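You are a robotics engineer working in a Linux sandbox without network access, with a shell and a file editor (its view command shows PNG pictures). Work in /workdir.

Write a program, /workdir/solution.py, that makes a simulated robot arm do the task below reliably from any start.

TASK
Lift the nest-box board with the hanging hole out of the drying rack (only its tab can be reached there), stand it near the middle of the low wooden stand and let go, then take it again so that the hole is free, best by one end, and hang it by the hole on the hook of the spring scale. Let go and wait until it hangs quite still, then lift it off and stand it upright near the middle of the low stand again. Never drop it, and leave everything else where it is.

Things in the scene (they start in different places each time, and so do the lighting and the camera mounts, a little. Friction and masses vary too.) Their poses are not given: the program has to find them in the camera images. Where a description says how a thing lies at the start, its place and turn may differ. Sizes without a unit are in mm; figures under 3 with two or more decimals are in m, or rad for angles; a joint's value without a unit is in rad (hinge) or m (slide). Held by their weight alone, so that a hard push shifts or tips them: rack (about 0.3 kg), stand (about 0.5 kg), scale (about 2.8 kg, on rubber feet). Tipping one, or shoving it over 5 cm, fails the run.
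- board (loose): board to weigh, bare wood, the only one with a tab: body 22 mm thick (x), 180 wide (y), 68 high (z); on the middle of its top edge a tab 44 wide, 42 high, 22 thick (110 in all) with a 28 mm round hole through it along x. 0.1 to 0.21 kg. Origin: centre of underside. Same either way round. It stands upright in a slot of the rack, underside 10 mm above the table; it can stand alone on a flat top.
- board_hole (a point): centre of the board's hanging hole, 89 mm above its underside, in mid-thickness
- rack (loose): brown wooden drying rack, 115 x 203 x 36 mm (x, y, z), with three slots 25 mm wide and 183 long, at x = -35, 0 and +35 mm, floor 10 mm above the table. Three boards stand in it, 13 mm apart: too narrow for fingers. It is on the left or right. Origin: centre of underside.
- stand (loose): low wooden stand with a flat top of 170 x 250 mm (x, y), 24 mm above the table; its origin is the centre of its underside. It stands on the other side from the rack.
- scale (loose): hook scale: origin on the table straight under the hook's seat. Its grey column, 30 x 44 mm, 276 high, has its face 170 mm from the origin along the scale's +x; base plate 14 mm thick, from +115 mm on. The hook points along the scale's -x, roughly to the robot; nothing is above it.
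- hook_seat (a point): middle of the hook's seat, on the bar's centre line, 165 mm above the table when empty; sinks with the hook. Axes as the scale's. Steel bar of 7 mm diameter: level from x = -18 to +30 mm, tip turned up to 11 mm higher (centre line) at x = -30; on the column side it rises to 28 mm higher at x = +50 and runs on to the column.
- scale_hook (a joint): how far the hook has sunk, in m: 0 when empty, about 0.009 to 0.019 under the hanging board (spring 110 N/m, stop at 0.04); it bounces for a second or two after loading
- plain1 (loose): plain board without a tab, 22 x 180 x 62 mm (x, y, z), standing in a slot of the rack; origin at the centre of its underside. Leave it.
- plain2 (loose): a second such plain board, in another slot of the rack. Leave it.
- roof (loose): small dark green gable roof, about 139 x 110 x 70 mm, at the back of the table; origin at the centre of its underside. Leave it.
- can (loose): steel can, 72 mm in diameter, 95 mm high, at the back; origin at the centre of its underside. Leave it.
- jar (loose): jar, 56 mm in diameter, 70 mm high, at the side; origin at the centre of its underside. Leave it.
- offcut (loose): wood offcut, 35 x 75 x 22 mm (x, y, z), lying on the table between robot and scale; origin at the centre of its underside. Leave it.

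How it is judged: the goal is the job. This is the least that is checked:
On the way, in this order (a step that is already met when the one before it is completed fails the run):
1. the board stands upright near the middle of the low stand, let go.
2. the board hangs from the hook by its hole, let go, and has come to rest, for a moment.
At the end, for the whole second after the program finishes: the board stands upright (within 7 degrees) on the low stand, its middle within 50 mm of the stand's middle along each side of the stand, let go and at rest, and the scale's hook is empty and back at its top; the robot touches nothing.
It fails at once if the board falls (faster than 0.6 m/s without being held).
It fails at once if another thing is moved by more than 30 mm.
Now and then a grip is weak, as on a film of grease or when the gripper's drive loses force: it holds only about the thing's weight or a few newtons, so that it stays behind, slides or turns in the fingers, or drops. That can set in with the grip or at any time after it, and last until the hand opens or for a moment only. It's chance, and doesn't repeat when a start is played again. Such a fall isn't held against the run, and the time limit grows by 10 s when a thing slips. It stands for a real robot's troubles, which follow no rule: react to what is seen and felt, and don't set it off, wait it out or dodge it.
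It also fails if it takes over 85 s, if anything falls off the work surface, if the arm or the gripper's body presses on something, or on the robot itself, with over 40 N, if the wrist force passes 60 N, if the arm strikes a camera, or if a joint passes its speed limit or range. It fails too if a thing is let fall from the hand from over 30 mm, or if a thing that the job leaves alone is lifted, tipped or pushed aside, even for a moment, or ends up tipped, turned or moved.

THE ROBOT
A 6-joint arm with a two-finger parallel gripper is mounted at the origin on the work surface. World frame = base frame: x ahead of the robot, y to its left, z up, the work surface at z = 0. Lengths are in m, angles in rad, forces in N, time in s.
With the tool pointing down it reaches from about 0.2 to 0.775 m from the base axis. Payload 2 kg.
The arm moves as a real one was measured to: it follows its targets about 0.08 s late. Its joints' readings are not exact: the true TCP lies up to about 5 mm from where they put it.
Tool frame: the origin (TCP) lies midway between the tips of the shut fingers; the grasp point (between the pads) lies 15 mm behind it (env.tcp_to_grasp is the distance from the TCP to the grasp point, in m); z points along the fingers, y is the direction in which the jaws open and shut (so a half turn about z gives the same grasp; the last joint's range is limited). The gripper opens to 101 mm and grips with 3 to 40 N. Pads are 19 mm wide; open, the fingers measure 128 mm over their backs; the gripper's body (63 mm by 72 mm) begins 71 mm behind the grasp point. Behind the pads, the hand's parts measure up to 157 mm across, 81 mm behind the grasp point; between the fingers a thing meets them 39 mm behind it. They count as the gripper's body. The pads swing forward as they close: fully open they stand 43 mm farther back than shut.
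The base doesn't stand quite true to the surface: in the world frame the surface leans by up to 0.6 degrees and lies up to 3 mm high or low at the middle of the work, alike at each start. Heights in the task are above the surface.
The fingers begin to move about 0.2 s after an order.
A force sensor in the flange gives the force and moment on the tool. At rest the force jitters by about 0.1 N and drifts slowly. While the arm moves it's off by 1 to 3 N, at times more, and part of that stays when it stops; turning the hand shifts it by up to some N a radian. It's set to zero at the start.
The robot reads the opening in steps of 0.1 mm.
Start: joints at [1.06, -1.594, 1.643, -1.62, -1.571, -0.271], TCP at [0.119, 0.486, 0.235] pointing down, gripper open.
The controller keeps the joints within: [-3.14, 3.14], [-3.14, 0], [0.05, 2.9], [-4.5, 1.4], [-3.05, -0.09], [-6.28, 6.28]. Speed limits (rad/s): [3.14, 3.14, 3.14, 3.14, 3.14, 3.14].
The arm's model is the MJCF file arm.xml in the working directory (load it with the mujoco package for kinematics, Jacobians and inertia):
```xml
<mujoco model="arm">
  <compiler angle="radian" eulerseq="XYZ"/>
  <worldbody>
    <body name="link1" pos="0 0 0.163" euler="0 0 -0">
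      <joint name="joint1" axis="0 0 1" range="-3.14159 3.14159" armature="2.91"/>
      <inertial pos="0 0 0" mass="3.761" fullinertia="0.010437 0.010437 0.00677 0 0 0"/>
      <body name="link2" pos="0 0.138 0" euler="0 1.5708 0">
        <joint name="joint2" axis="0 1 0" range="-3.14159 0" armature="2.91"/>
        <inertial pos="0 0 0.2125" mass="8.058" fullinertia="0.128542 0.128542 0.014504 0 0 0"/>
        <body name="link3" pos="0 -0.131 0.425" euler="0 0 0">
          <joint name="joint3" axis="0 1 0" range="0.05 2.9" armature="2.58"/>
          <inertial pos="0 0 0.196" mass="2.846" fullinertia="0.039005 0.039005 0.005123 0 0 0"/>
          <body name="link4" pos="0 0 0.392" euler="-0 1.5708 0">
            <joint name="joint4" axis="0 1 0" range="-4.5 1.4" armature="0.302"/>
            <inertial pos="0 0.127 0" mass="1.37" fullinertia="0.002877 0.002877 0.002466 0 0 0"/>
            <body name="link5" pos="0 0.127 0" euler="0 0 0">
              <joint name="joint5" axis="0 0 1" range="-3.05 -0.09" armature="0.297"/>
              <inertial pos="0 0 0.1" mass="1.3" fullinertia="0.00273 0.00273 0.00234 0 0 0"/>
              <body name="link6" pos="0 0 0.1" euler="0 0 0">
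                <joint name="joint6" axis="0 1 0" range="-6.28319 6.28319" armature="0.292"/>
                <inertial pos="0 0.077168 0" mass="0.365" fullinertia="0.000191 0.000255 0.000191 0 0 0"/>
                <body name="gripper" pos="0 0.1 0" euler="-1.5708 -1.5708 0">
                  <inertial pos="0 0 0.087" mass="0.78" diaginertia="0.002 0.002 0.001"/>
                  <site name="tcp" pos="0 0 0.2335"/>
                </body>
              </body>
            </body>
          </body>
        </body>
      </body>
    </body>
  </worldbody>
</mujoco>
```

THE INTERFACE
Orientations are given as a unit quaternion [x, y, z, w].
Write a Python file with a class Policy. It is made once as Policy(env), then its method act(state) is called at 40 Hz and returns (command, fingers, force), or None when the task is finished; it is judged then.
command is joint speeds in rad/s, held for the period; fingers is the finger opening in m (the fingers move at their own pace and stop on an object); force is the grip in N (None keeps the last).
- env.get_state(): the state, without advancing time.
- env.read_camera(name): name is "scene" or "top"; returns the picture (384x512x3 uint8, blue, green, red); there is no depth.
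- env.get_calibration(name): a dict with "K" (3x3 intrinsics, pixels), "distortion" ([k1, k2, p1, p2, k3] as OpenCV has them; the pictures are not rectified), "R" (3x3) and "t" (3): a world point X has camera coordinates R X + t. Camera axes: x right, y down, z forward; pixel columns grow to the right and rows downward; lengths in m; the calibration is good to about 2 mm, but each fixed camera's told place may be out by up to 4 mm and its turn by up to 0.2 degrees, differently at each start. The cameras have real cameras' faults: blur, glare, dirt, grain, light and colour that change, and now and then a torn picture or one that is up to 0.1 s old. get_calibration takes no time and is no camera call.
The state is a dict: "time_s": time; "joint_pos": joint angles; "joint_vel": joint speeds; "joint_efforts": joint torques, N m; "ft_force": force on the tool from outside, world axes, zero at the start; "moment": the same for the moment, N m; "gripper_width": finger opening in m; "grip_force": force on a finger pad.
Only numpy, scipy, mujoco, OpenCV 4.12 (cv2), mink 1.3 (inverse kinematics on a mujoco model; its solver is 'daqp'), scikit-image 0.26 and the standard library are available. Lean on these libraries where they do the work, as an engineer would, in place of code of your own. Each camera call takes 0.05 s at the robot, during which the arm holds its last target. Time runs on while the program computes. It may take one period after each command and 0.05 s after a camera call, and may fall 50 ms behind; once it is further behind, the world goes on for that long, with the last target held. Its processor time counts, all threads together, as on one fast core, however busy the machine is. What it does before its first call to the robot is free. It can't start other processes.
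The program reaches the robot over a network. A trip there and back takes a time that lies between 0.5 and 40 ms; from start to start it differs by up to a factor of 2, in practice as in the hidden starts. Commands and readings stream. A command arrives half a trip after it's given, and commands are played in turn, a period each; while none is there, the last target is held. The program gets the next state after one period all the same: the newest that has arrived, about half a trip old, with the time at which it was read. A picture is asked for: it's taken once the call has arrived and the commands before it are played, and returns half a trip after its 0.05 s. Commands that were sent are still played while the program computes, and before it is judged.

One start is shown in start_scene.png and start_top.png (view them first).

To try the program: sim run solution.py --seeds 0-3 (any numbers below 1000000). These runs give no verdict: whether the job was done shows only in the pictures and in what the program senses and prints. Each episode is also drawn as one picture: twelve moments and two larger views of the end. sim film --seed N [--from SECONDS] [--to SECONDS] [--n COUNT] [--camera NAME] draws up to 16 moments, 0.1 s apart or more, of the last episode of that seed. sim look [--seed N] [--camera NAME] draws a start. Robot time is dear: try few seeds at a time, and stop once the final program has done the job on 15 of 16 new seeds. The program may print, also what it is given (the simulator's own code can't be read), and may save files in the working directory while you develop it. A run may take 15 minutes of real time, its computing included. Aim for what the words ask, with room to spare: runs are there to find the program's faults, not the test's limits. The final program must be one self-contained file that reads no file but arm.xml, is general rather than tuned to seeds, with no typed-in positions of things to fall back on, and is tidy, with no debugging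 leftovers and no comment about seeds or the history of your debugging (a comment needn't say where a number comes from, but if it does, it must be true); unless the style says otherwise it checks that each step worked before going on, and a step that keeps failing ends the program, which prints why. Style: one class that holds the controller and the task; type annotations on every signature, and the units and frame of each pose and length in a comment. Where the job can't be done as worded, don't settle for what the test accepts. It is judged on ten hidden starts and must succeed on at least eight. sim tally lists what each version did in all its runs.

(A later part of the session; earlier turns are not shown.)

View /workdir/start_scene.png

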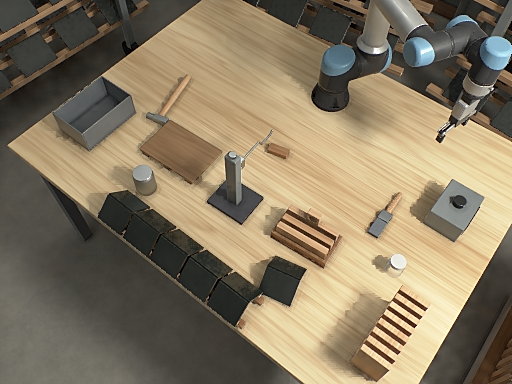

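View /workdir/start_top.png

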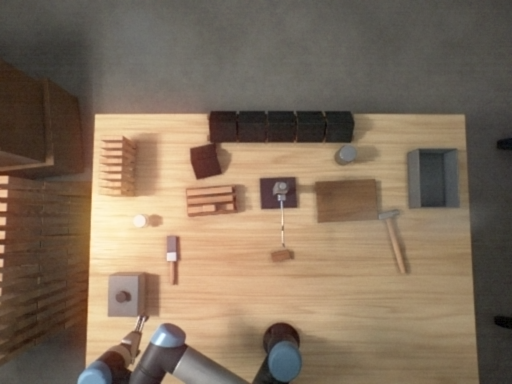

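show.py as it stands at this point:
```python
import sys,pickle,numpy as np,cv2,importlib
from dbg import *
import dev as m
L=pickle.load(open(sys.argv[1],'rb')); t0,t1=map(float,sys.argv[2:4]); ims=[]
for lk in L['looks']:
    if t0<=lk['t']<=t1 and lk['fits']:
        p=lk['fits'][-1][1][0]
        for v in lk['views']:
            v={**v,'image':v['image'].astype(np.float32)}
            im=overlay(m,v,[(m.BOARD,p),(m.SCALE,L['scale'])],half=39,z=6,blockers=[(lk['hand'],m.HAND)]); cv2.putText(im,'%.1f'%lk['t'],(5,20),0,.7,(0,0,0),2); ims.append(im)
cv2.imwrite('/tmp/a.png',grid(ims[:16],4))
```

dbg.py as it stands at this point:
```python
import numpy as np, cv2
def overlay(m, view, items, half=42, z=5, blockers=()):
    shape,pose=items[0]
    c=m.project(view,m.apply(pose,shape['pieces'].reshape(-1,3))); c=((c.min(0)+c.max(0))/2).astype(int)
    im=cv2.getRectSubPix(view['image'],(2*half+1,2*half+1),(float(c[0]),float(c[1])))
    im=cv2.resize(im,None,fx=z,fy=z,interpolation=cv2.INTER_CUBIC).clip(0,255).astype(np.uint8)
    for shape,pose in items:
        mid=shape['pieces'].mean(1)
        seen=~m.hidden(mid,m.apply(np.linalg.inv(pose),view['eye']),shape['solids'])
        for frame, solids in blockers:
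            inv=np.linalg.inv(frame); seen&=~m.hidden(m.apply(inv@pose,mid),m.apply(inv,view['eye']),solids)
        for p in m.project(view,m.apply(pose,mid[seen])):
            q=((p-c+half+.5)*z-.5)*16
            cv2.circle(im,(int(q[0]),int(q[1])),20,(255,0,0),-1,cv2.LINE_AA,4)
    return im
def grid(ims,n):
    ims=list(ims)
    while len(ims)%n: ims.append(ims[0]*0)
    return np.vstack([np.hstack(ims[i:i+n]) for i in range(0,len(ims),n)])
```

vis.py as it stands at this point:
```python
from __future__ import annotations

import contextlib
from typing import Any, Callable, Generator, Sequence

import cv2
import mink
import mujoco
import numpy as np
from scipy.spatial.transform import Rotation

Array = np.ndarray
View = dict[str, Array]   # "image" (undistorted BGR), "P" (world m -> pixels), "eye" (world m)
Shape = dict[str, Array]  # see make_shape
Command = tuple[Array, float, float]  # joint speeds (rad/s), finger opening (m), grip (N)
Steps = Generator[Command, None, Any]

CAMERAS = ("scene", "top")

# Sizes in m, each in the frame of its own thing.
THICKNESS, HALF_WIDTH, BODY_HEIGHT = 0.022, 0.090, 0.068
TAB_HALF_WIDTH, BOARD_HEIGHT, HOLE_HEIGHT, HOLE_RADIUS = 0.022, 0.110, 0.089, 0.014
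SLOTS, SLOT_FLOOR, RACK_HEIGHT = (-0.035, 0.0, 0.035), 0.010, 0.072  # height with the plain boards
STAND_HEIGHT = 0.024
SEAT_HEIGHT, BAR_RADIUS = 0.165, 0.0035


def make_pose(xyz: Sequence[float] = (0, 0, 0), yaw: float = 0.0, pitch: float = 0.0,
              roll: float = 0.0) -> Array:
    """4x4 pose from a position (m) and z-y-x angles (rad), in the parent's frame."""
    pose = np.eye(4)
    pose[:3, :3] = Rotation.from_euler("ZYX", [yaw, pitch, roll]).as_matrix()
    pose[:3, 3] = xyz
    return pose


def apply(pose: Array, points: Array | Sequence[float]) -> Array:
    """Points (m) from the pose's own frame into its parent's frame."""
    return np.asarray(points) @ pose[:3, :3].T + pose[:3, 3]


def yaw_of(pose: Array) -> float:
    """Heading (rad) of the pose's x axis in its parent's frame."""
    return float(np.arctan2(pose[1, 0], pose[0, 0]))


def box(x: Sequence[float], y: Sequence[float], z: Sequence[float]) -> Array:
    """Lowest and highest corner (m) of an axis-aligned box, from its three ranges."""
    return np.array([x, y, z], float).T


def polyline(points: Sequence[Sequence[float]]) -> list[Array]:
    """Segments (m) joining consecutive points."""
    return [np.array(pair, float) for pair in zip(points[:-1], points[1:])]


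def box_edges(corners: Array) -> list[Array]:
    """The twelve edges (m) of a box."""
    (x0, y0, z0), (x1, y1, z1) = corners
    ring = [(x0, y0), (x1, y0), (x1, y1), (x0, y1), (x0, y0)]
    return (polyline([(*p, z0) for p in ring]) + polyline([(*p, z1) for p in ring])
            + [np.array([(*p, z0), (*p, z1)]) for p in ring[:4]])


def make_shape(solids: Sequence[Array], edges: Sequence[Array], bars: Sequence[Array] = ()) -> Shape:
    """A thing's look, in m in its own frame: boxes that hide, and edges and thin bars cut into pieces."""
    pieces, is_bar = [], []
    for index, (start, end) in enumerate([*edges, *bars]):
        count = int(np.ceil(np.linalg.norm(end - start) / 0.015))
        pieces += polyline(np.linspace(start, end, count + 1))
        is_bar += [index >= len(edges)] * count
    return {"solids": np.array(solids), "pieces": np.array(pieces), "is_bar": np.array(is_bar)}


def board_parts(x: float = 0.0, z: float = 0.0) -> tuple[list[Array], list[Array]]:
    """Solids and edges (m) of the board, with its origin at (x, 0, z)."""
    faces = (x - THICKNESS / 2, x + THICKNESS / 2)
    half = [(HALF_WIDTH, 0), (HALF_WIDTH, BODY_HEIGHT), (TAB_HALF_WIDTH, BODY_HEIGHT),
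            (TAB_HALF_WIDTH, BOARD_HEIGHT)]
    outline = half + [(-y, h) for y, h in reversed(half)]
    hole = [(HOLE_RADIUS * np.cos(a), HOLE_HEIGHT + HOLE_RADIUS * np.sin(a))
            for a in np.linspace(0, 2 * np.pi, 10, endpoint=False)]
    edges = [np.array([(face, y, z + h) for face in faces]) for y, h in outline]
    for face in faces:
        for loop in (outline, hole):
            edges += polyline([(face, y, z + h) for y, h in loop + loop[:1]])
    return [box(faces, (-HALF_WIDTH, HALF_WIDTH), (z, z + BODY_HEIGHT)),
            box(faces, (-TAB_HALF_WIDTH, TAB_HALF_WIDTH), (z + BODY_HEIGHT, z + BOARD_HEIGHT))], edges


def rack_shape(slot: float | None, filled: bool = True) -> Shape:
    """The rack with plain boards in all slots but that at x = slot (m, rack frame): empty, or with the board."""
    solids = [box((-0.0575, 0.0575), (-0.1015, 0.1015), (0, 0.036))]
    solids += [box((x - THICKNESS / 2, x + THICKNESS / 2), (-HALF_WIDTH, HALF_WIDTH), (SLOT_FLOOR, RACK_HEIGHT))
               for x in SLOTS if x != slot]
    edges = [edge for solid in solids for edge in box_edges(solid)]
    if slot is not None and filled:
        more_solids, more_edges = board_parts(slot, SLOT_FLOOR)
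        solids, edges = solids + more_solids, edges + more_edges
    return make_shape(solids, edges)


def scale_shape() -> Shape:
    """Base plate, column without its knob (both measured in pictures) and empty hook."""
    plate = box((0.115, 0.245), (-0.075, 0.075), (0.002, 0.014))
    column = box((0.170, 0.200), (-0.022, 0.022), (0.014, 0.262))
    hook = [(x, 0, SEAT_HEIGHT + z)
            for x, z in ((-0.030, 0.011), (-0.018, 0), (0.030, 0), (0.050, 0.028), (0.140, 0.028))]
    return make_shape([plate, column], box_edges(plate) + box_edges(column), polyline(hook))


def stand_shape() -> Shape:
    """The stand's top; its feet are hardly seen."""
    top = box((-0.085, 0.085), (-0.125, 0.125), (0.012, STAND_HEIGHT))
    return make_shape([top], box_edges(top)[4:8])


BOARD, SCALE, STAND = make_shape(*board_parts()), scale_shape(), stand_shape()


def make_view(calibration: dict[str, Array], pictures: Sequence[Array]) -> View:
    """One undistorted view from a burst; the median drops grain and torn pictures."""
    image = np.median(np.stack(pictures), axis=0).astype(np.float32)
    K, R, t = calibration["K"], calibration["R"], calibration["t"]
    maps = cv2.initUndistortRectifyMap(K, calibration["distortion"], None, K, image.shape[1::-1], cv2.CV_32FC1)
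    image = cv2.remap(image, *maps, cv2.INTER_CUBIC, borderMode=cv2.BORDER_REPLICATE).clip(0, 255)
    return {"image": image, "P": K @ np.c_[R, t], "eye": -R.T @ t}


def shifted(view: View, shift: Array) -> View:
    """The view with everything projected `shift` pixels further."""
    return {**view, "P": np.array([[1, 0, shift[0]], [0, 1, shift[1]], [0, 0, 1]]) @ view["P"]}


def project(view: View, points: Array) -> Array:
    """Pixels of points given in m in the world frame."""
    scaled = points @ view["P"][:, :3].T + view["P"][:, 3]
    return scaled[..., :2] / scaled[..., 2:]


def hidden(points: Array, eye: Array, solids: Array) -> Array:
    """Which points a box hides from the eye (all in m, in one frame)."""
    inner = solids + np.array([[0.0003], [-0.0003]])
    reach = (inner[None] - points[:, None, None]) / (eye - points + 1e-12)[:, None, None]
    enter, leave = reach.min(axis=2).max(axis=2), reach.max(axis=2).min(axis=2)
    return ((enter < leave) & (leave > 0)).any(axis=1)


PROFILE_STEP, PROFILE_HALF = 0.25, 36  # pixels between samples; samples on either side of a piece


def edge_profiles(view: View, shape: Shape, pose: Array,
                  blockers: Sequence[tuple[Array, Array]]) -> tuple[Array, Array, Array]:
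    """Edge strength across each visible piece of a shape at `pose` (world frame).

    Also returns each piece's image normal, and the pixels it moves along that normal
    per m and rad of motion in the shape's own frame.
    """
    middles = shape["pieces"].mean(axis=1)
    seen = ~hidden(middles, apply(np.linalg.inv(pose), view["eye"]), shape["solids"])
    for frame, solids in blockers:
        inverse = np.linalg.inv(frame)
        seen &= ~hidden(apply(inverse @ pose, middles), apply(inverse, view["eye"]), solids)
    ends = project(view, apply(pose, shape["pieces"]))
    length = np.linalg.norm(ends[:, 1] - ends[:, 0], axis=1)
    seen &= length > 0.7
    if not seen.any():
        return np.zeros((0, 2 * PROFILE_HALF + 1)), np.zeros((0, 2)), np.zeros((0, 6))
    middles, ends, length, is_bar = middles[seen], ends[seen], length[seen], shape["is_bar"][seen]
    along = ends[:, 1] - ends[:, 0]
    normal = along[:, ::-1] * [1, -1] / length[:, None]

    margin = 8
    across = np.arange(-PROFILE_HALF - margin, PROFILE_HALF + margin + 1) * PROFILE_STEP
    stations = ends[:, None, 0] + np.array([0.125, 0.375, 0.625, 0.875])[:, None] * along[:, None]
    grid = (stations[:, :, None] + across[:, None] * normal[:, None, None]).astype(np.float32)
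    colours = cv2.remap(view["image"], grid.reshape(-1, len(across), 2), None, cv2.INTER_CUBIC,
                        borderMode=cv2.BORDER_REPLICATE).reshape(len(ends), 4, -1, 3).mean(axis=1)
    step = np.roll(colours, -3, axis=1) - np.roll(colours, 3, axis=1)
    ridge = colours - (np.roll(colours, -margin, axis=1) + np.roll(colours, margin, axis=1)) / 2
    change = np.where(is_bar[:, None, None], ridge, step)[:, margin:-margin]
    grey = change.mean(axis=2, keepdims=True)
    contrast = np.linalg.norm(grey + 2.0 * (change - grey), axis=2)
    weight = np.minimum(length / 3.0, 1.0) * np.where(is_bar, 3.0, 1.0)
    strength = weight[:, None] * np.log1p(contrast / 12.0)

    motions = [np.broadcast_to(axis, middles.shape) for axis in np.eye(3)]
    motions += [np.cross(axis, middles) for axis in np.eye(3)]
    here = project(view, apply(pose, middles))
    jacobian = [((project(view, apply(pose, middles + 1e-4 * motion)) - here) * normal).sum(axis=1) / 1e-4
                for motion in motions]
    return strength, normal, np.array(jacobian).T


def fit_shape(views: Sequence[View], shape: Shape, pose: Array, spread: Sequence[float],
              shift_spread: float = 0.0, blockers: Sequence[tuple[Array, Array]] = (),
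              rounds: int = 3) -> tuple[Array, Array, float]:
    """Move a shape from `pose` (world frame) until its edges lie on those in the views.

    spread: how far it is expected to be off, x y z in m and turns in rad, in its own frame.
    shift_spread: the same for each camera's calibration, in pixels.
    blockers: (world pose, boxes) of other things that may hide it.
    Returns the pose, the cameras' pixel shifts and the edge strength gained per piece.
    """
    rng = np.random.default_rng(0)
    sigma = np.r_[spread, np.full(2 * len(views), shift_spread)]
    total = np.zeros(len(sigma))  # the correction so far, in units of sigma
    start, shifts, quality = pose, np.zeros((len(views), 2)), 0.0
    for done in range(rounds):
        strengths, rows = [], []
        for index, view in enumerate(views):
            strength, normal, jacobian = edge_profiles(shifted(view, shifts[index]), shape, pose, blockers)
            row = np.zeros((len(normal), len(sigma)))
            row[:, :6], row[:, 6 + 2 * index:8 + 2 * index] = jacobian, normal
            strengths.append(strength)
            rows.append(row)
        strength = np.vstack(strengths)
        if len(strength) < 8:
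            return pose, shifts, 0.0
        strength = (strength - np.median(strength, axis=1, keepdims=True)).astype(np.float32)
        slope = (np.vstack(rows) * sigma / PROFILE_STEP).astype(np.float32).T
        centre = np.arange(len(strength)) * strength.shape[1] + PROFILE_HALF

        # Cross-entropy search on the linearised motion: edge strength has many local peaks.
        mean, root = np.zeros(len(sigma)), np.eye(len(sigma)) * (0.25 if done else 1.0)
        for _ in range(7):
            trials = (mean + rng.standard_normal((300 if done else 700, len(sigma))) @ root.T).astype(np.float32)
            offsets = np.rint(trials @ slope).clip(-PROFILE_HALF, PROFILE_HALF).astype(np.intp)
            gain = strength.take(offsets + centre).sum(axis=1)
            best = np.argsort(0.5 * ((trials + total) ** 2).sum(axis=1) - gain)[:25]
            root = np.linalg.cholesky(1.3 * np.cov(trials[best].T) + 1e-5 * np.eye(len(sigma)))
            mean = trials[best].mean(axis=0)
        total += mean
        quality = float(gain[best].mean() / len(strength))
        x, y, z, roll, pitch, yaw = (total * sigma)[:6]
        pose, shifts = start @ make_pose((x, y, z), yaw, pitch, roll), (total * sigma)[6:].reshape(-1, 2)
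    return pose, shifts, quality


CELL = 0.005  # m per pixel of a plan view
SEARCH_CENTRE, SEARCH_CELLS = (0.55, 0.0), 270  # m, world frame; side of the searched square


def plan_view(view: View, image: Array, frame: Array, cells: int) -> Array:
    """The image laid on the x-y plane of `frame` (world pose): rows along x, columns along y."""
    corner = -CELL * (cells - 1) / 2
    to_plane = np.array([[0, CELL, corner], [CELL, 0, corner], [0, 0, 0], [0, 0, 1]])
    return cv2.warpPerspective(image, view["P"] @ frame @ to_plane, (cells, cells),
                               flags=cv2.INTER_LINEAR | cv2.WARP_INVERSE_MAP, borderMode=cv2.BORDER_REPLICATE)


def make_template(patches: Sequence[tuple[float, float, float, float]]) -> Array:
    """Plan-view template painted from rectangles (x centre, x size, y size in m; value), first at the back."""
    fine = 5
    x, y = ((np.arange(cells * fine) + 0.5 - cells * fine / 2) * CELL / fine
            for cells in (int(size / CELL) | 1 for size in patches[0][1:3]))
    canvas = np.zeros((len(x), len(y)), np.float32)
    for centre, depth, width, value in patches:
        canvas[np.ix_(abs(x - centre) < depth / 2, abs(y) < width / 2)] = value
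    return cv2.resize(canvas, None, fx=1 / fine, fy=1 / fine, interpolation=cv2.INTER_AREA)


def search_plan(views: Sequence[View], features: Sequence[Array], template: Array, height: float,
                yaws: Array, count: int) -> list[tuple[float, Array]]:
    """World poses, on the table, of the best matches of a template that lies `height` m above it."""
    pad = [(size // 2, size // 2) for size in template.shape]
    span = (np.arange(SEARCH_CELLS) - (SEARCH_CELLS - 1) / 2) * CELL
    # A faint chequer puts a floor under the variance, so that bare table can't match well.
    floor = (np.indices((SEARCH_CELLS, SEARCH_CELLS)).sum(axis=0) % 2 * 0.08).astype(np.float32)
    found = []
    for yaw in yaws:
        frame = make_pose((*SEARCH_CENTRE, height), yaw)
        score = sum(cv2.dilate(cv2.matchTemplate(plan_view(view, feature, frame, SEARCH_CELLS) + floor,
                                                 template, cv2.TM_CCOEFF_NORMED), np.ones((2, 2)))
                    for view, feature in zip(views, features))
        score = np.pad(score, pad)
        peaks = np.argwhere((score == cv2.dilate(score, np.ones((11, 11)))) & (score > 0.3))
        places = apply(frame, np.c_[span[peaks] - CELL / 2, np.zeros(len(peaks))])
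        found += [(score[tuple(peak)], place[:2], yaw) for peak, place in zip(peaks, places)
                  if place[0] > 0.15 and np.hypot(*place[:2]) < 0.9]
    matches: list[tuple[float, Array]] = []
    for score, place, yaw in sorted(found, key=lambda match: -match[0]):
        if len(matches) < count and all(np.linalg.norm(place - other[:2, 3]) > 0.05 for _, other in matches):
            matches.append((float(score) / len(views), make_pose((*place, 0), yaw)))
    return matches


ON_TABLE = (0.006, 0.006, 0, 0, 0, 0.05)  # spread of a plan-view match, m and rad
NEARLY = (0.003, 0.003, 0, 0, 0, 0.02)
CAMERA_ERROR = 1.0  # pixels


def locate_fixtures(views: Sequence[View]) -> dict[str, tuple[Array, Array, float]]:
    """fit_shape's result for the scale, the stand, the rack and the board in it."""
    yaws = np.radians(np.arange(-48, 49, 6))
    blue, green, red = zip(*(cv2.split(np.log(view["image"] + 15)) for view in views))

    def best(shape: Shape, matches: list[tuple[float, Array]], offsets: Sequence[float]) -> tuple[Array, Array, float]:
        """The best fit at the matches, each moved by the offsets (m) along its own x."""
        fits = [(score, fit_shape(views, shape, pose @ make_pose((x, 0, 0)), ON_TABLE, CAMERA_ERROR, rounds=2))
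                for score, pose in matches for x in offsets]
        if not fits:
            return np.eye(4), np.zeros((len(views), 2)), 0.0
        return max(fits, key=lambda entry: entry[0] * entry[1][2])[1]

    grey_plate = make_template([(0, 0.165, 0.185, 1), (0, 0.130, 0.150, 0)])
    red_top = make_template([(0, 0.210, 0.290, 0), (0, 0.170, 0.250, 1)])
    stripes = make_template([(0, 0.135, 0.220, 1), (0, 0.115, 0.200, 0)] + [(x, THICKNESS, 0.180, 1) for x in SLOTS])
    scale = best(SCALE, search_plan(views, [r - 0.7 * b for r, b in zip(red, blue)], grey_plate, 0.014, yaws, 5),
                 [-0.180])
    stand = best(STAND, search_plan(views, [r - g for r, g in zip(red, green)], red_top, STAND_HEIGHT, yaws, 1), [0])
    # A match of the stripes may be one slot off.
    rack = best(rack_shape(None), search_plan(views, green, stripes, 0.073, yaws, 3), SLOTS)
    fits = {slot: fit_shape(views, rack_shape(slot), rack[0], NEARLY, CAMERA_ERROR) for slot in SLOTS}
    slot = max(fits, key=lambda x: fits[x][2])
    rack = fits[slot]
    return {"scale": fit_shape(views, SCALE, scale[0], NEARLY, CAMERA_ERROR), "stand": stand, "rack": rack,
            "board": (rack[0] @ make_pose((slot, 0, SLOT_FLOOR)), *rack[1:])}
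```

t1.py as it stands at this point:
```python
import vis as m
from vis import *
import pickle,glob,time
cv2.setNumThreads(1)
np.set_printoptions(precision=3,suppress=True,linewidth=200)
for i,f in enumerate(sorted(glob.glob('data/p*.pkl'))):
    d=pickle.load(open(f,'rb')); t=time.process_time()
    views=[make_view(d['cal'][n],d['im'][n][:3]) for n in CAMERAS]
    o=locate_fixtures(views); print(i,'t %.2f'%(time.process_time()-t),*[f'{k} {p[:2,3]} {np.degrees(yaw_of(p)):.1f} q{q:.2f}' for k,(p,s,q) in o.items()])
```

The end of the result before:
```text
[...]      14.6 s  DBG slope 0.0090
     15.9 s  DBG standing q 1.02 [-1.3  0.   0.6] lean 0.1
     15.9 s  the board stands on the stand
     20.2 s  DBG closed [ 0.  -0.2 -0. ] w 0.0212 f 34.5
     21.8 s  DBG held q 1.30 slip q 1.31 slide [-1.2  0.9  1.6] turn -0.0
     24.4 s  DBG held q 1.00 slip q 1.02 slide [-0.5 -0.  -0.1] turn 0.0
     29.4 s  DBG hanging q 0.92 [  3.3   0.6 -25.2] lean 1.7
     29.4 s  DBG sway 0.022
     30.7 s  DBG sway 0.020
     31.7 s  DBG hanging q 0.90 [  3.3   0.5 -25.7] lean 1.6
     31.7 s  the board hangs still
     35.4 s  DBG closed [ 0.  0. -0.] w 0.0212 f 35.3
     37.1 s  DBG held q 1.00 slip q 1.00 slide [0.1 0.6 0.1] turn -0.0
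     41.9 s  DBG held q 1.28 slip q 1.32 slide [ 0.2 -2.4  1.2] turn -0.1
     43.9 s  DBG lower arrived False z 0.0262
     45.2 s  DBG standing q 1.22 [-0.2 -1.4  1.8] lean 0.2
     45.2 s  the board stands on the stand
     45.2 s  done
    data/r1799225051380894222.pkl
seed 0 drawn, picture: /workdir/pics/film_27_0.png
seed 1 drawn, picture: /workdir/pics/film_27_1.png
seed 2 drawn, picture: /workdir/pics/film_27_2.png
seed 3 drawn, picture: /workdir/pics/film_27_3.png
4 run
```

```bash
cd /workdir; python show.py data/r1799225099993592154.pkl 21 61;  python plot.py data/r1799225061988360649.pkl 22 48; cat > t7.py <<'E'
import pickle,glob,numpy as np,cv2
np.set_printoptions(precision=3,suppress=True,linewidth=220)
L=pickle.load(open('data/r1799225061988360649.pkl','rb')); t=np.array([s['time_s'] for s in L['st']]); M=np.array(L['moments'])
for a,b in ((23.6,25.2),(43.4,45)): print(M[(t>a)&(t<b),1])
E
python t7.py; sim film --seed 0 --from 28 --to 30 --n 12
```

View /tmp/a.png

```text
[-0.08  -0.08  -0.081 -0.083 -0.084 -0.084 -0.085 -0.086 -0.087 -0.089 -0.087 -0.086 -0.085 -0.082 -0.086 -0.084 -0.083 -0.08  -0.077 -0.08  -0.08  -0.082 -0.085 -0.088 -0.09  -0.093 -0.098 -0.098 -0.1   -0.105 -0.105
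 -0.108 -0.11  -0.104 -0.104 -0.104 -0.104 -0.099 -0.104 -0.103 -0.103 -0.108 -0.106 -0.105 -0.103 -0.1   -0.095 -0.091 -0.088 -0.081 -0.071 -0.062 -0.056 -0.051 -0.049 -0.043 -0.042 -0.057 -0.078]
[-0.085 -0.083 -0.088 -0.086 -0.084 -0.088 -0.085 -0.085 -0.086 -0.083 -0.086 -0.085 -0.086 -0.084 -0.087 -0.085 -0.086 -0.087 -0.08  -0.084 -0.08  -0.08  -0.078 -0.078 -0.077 -0.076 -0.077 -0.079 -0.077 -0.08  -0.083
 -0.082 -0.082 -0.082 -0.079 -0.081 -0.081 -0.082 -0.083 -0.082 -0.081 -0.079 -0.078 -0.075 -0.075 -0.074 -0.068 -0.074 -0.075 -0.077 -0.083 -0.089 -0.098 -0.112 -0.12  -0.13  -0.135 -0.139 -0.148 -0.146 -0.131 -0.105
 -0.081]
picture: /workdir/pics/part_0_0.png
```

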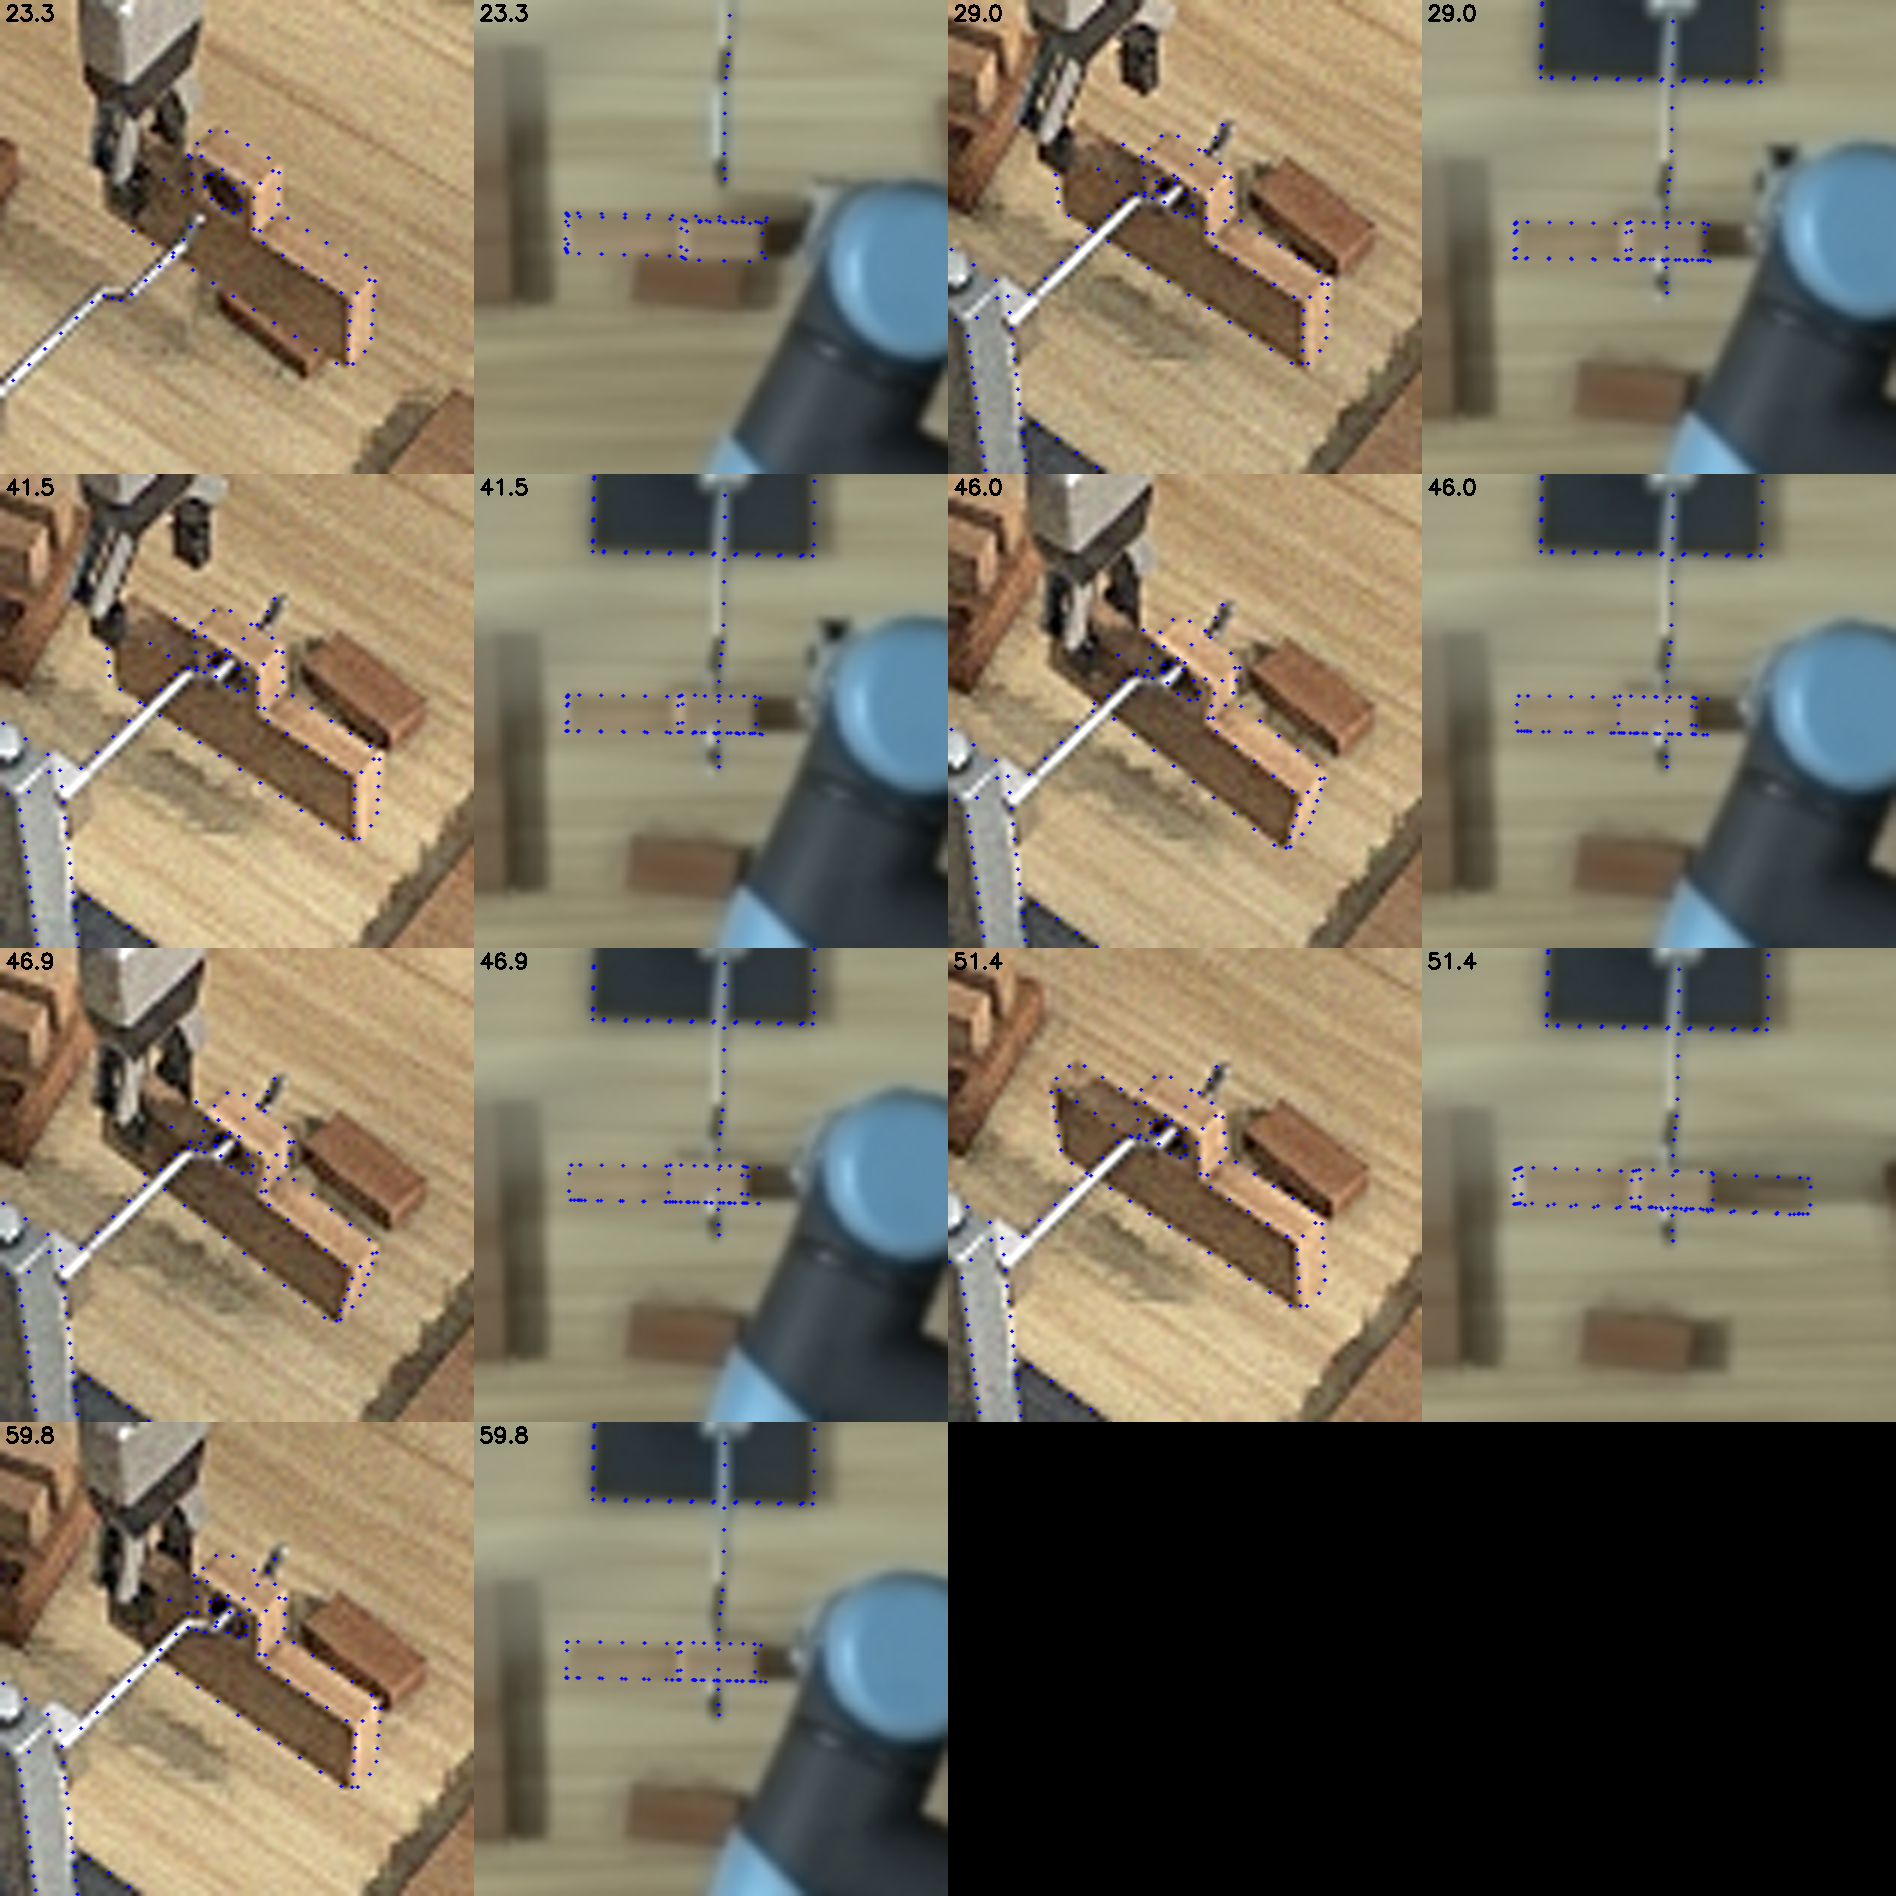

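```bash
cd /workdir; python - <<'E'
s=open('vis.py').read()
old=s[s.index("    step = np.roll(colours"):s.index("    weight = np.minimum(length")]
new='''    step = np.roll(colours, -3, axis=1) - np.roll(colours, 3, axis=1)
    grey = step.mean(axis=2, keepdims=True)
    step = np.linalg.norm(grey + 2.0 * (step - grey), axis=2)
    # Steel may shine or look black, but it is always less yellow than the wood behind it.
    yellow = colours @ np.float32([-2, 1, 1])
    dip = (np.roll(yellow, -margin, axis=1) + np.roll(yellow, margin, axis=1)) / 2 - yellow
    contrast = np.where(is_bar[:, None], dip.clip(min=0), step)[:, margin:-margin]
'''
s=s.replace(old,new).replace("margin = 8","margin = 10")
open('vis2.py','w').write(s)
E
cat > t8.py <<'E'
import vis, vis2, dev
from vis import *
from dbg import *
import pickle,glob
np.set_printoptions(precision=2,suppress=True,linewidth=200)
ims=[]
for i,f in enumerate(sorted(glob.glob('data/p*.pkl'))):
    d=pickle.load(open(f,'rb'))
    views=[make_view(d['cal'][n],d['im'][n]) for n in CAMERAS]
    o=vis2.locate_fixtures(views); p,s,q=o['scale']
    res=[]
    for m,spread in ((vis,NEARLY),(vis2,NEARLY),(vis2,(.003,.003,0,.008,.008,.02))):
        p2,s2,q2=m.fit_shape(views,SCALE,p,spread,1.)
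        res.append(np.r_[[project(shifted(v,x),apply(p2,[0,0,.165])) for v,x in zip(views,s2)]].ravel().tolist()+[np.degrees(yaw_of(p2))])
    hook=dict(SCALE); k=SCALE['is_bar']; hook['pieces']=SCALE['pieces'][k]; hook['is_bar']=SCALE['is_bar'][k]
    p3,s3,q3=vis2.fit_shape([shifted(v,x) for v,x in zip(views,s2)],hook,p2,(0,0,0,0,0,.005),.4)
    res.append(np.r_[[project(shifted(v,x),apply(p3,[0,0,.165])) for v,x in zip(views,s2+s3)]].ravel().tolist()+[np.degrees(yaw_of(p3))])
    res=np.array(res); print(i,round(q,2),*(res[:3]-res[3]),np.degrees(p2[:2,2]),'sway %.2f'%dev.sway(views[0],o['board'][0],d['im']['scene']))
    if i in(0,1,3,5,7,11,12,13): ims+=[overlay(vis,shifted(v,x),[(hook,p3)],half=29,z=8) for v,x in zip(views,s2+s3)]
cv2.imwrite('/tmp/a.png',grid(ims,4))
E
python t8.py
```

View /tmp/a.png

```text
0 1.48 [0.12 0.07 0.06 0.11 0.12] [-0.06  0.03  0.16  0.05  0.16] [-0.01 -0.02  0.14 -0.04 -0.03] [ 0.36 -0.32] sway 0.02
1 1.56 [-0.22  0.29  0.42 -0.06  0.3 ] [-0.04  0.19 -0.03 -0.02  0.08] [ 0.06  0.21  0.02 -0.01 -0.05] [-0.1  -0.34] sway 0.06
2 1.41 [-0.01  0.24 -0.03  0.12 -0.2 ] [-0.02  0.07  0.08  0.1  -0.06] [-0.    0.04  0.15  0.05 -0.03] [-0.03 -0.07] sway 0.02
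3 1.66 [-0.36  0.7   0.33  0.02  0.5 ] [-0.14  0.76 -0.04  0.19  0.19] [ 0.02 -0.    0.1  -0.02 -0.03] [ 0.43 -0.44] sway 0.01
4 1.65 [-0.08  0.12 -0.05 -0.04 -0.29] [-0.07 -0.03  0.08 -0.04 -0.16] [-0.   -0.    0.13  0.04 -0.06] [-0.09  0.07] sway 0.02
5 1.41 [ 0.11 -0.    0.18  0.16  0.31] [ 0.1  -0.19  0.18  0.18  0.22] [ 0.02  0.02  0.14  0.03 -0.02] [ 0.23 -0.23] sway 0.03
6 1.35 [ 0.07 -0.02  0.26 -0.17  0.06] [ 0.01  0.11 -0.03 -0.15 -0.12] [ 0.13  0.02  0.08  0.03 -0.06] [-0.1  -0.05] sway 0.02
7 1.49 [ 0.21  0.18 -0.36  0.03 -0.13] [-0.01  0.18 -0.18  0.05  0.03] [-0.01  0.14 -0.    0.    0.  ] [ 0.07 -0.35] sway 0.01
8 1.56 [-0.01 -0.1   0.24  0.13  0.15] [ 0.02 -0.05  0.22  0.11  0.18] [0.03 0.02 0.18 0.01 0.02] [ 0.17 -0.13] sway 0.01
9 1.7 [ 0.15  0.13 -0.11 -0.04 -0.03] [ 0.03  0.12  0.05 -0.05  0.02] [ 0.14  0.06  0.01  0.01 -0.04] [ 0.11 -0.08] sway 0.01
10 1.61 [-0.17  0.24  0.43 -0.04 -0.09] [-0.2   0.21  0.   -0.22 -0.06] [-0.07  0.12  0.01 -0.01 -0.  ] [-0.18 -0.01] sway 0.01
11 1.49 [ 0.19 -0.07 -0.06  0.05 -0.05] [ 0.03 -0.01  0.12 -0.1   0.13] [ 0.01 -0.02  0.13 -0.09  0.02] [ 0.3  -0.21] sway 0.02
12 1.49 [-0.06 -0.16  0.07  0.13  0.26] [ 0.02 -0.08  0.3   0.05  0.2 ] [ 0.01 -0.    0.16  0.02 -0.06] [ 0.26 -0.37] sway 0.02
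13 1.27 [ 0.09  0.11 -0.06  0.1   0.  ] [0.04 0.11 0.   0.02 0.12] [ 0. -0. -0.  0.  0.] [ 0.14 -0.13] sway 0.01
14 1.49 [ 0.16  0.03 -0.17  0.07 -0.01] [ 0.27  0.14 -0.07  0.05 -0.08] [-0.   -0.01  0.12  0.06 -0.06] [ 0.21 -0.33] sway 0.12
15 1.35 [ 0.07 -0.03  0.1   0.16  0.12] [ 0.18  0.06  0.05  0.14 -0.01] [-0.01  0.    0.06  0.   -0.05] [ 0.3  -0.12] sway 0.02
```

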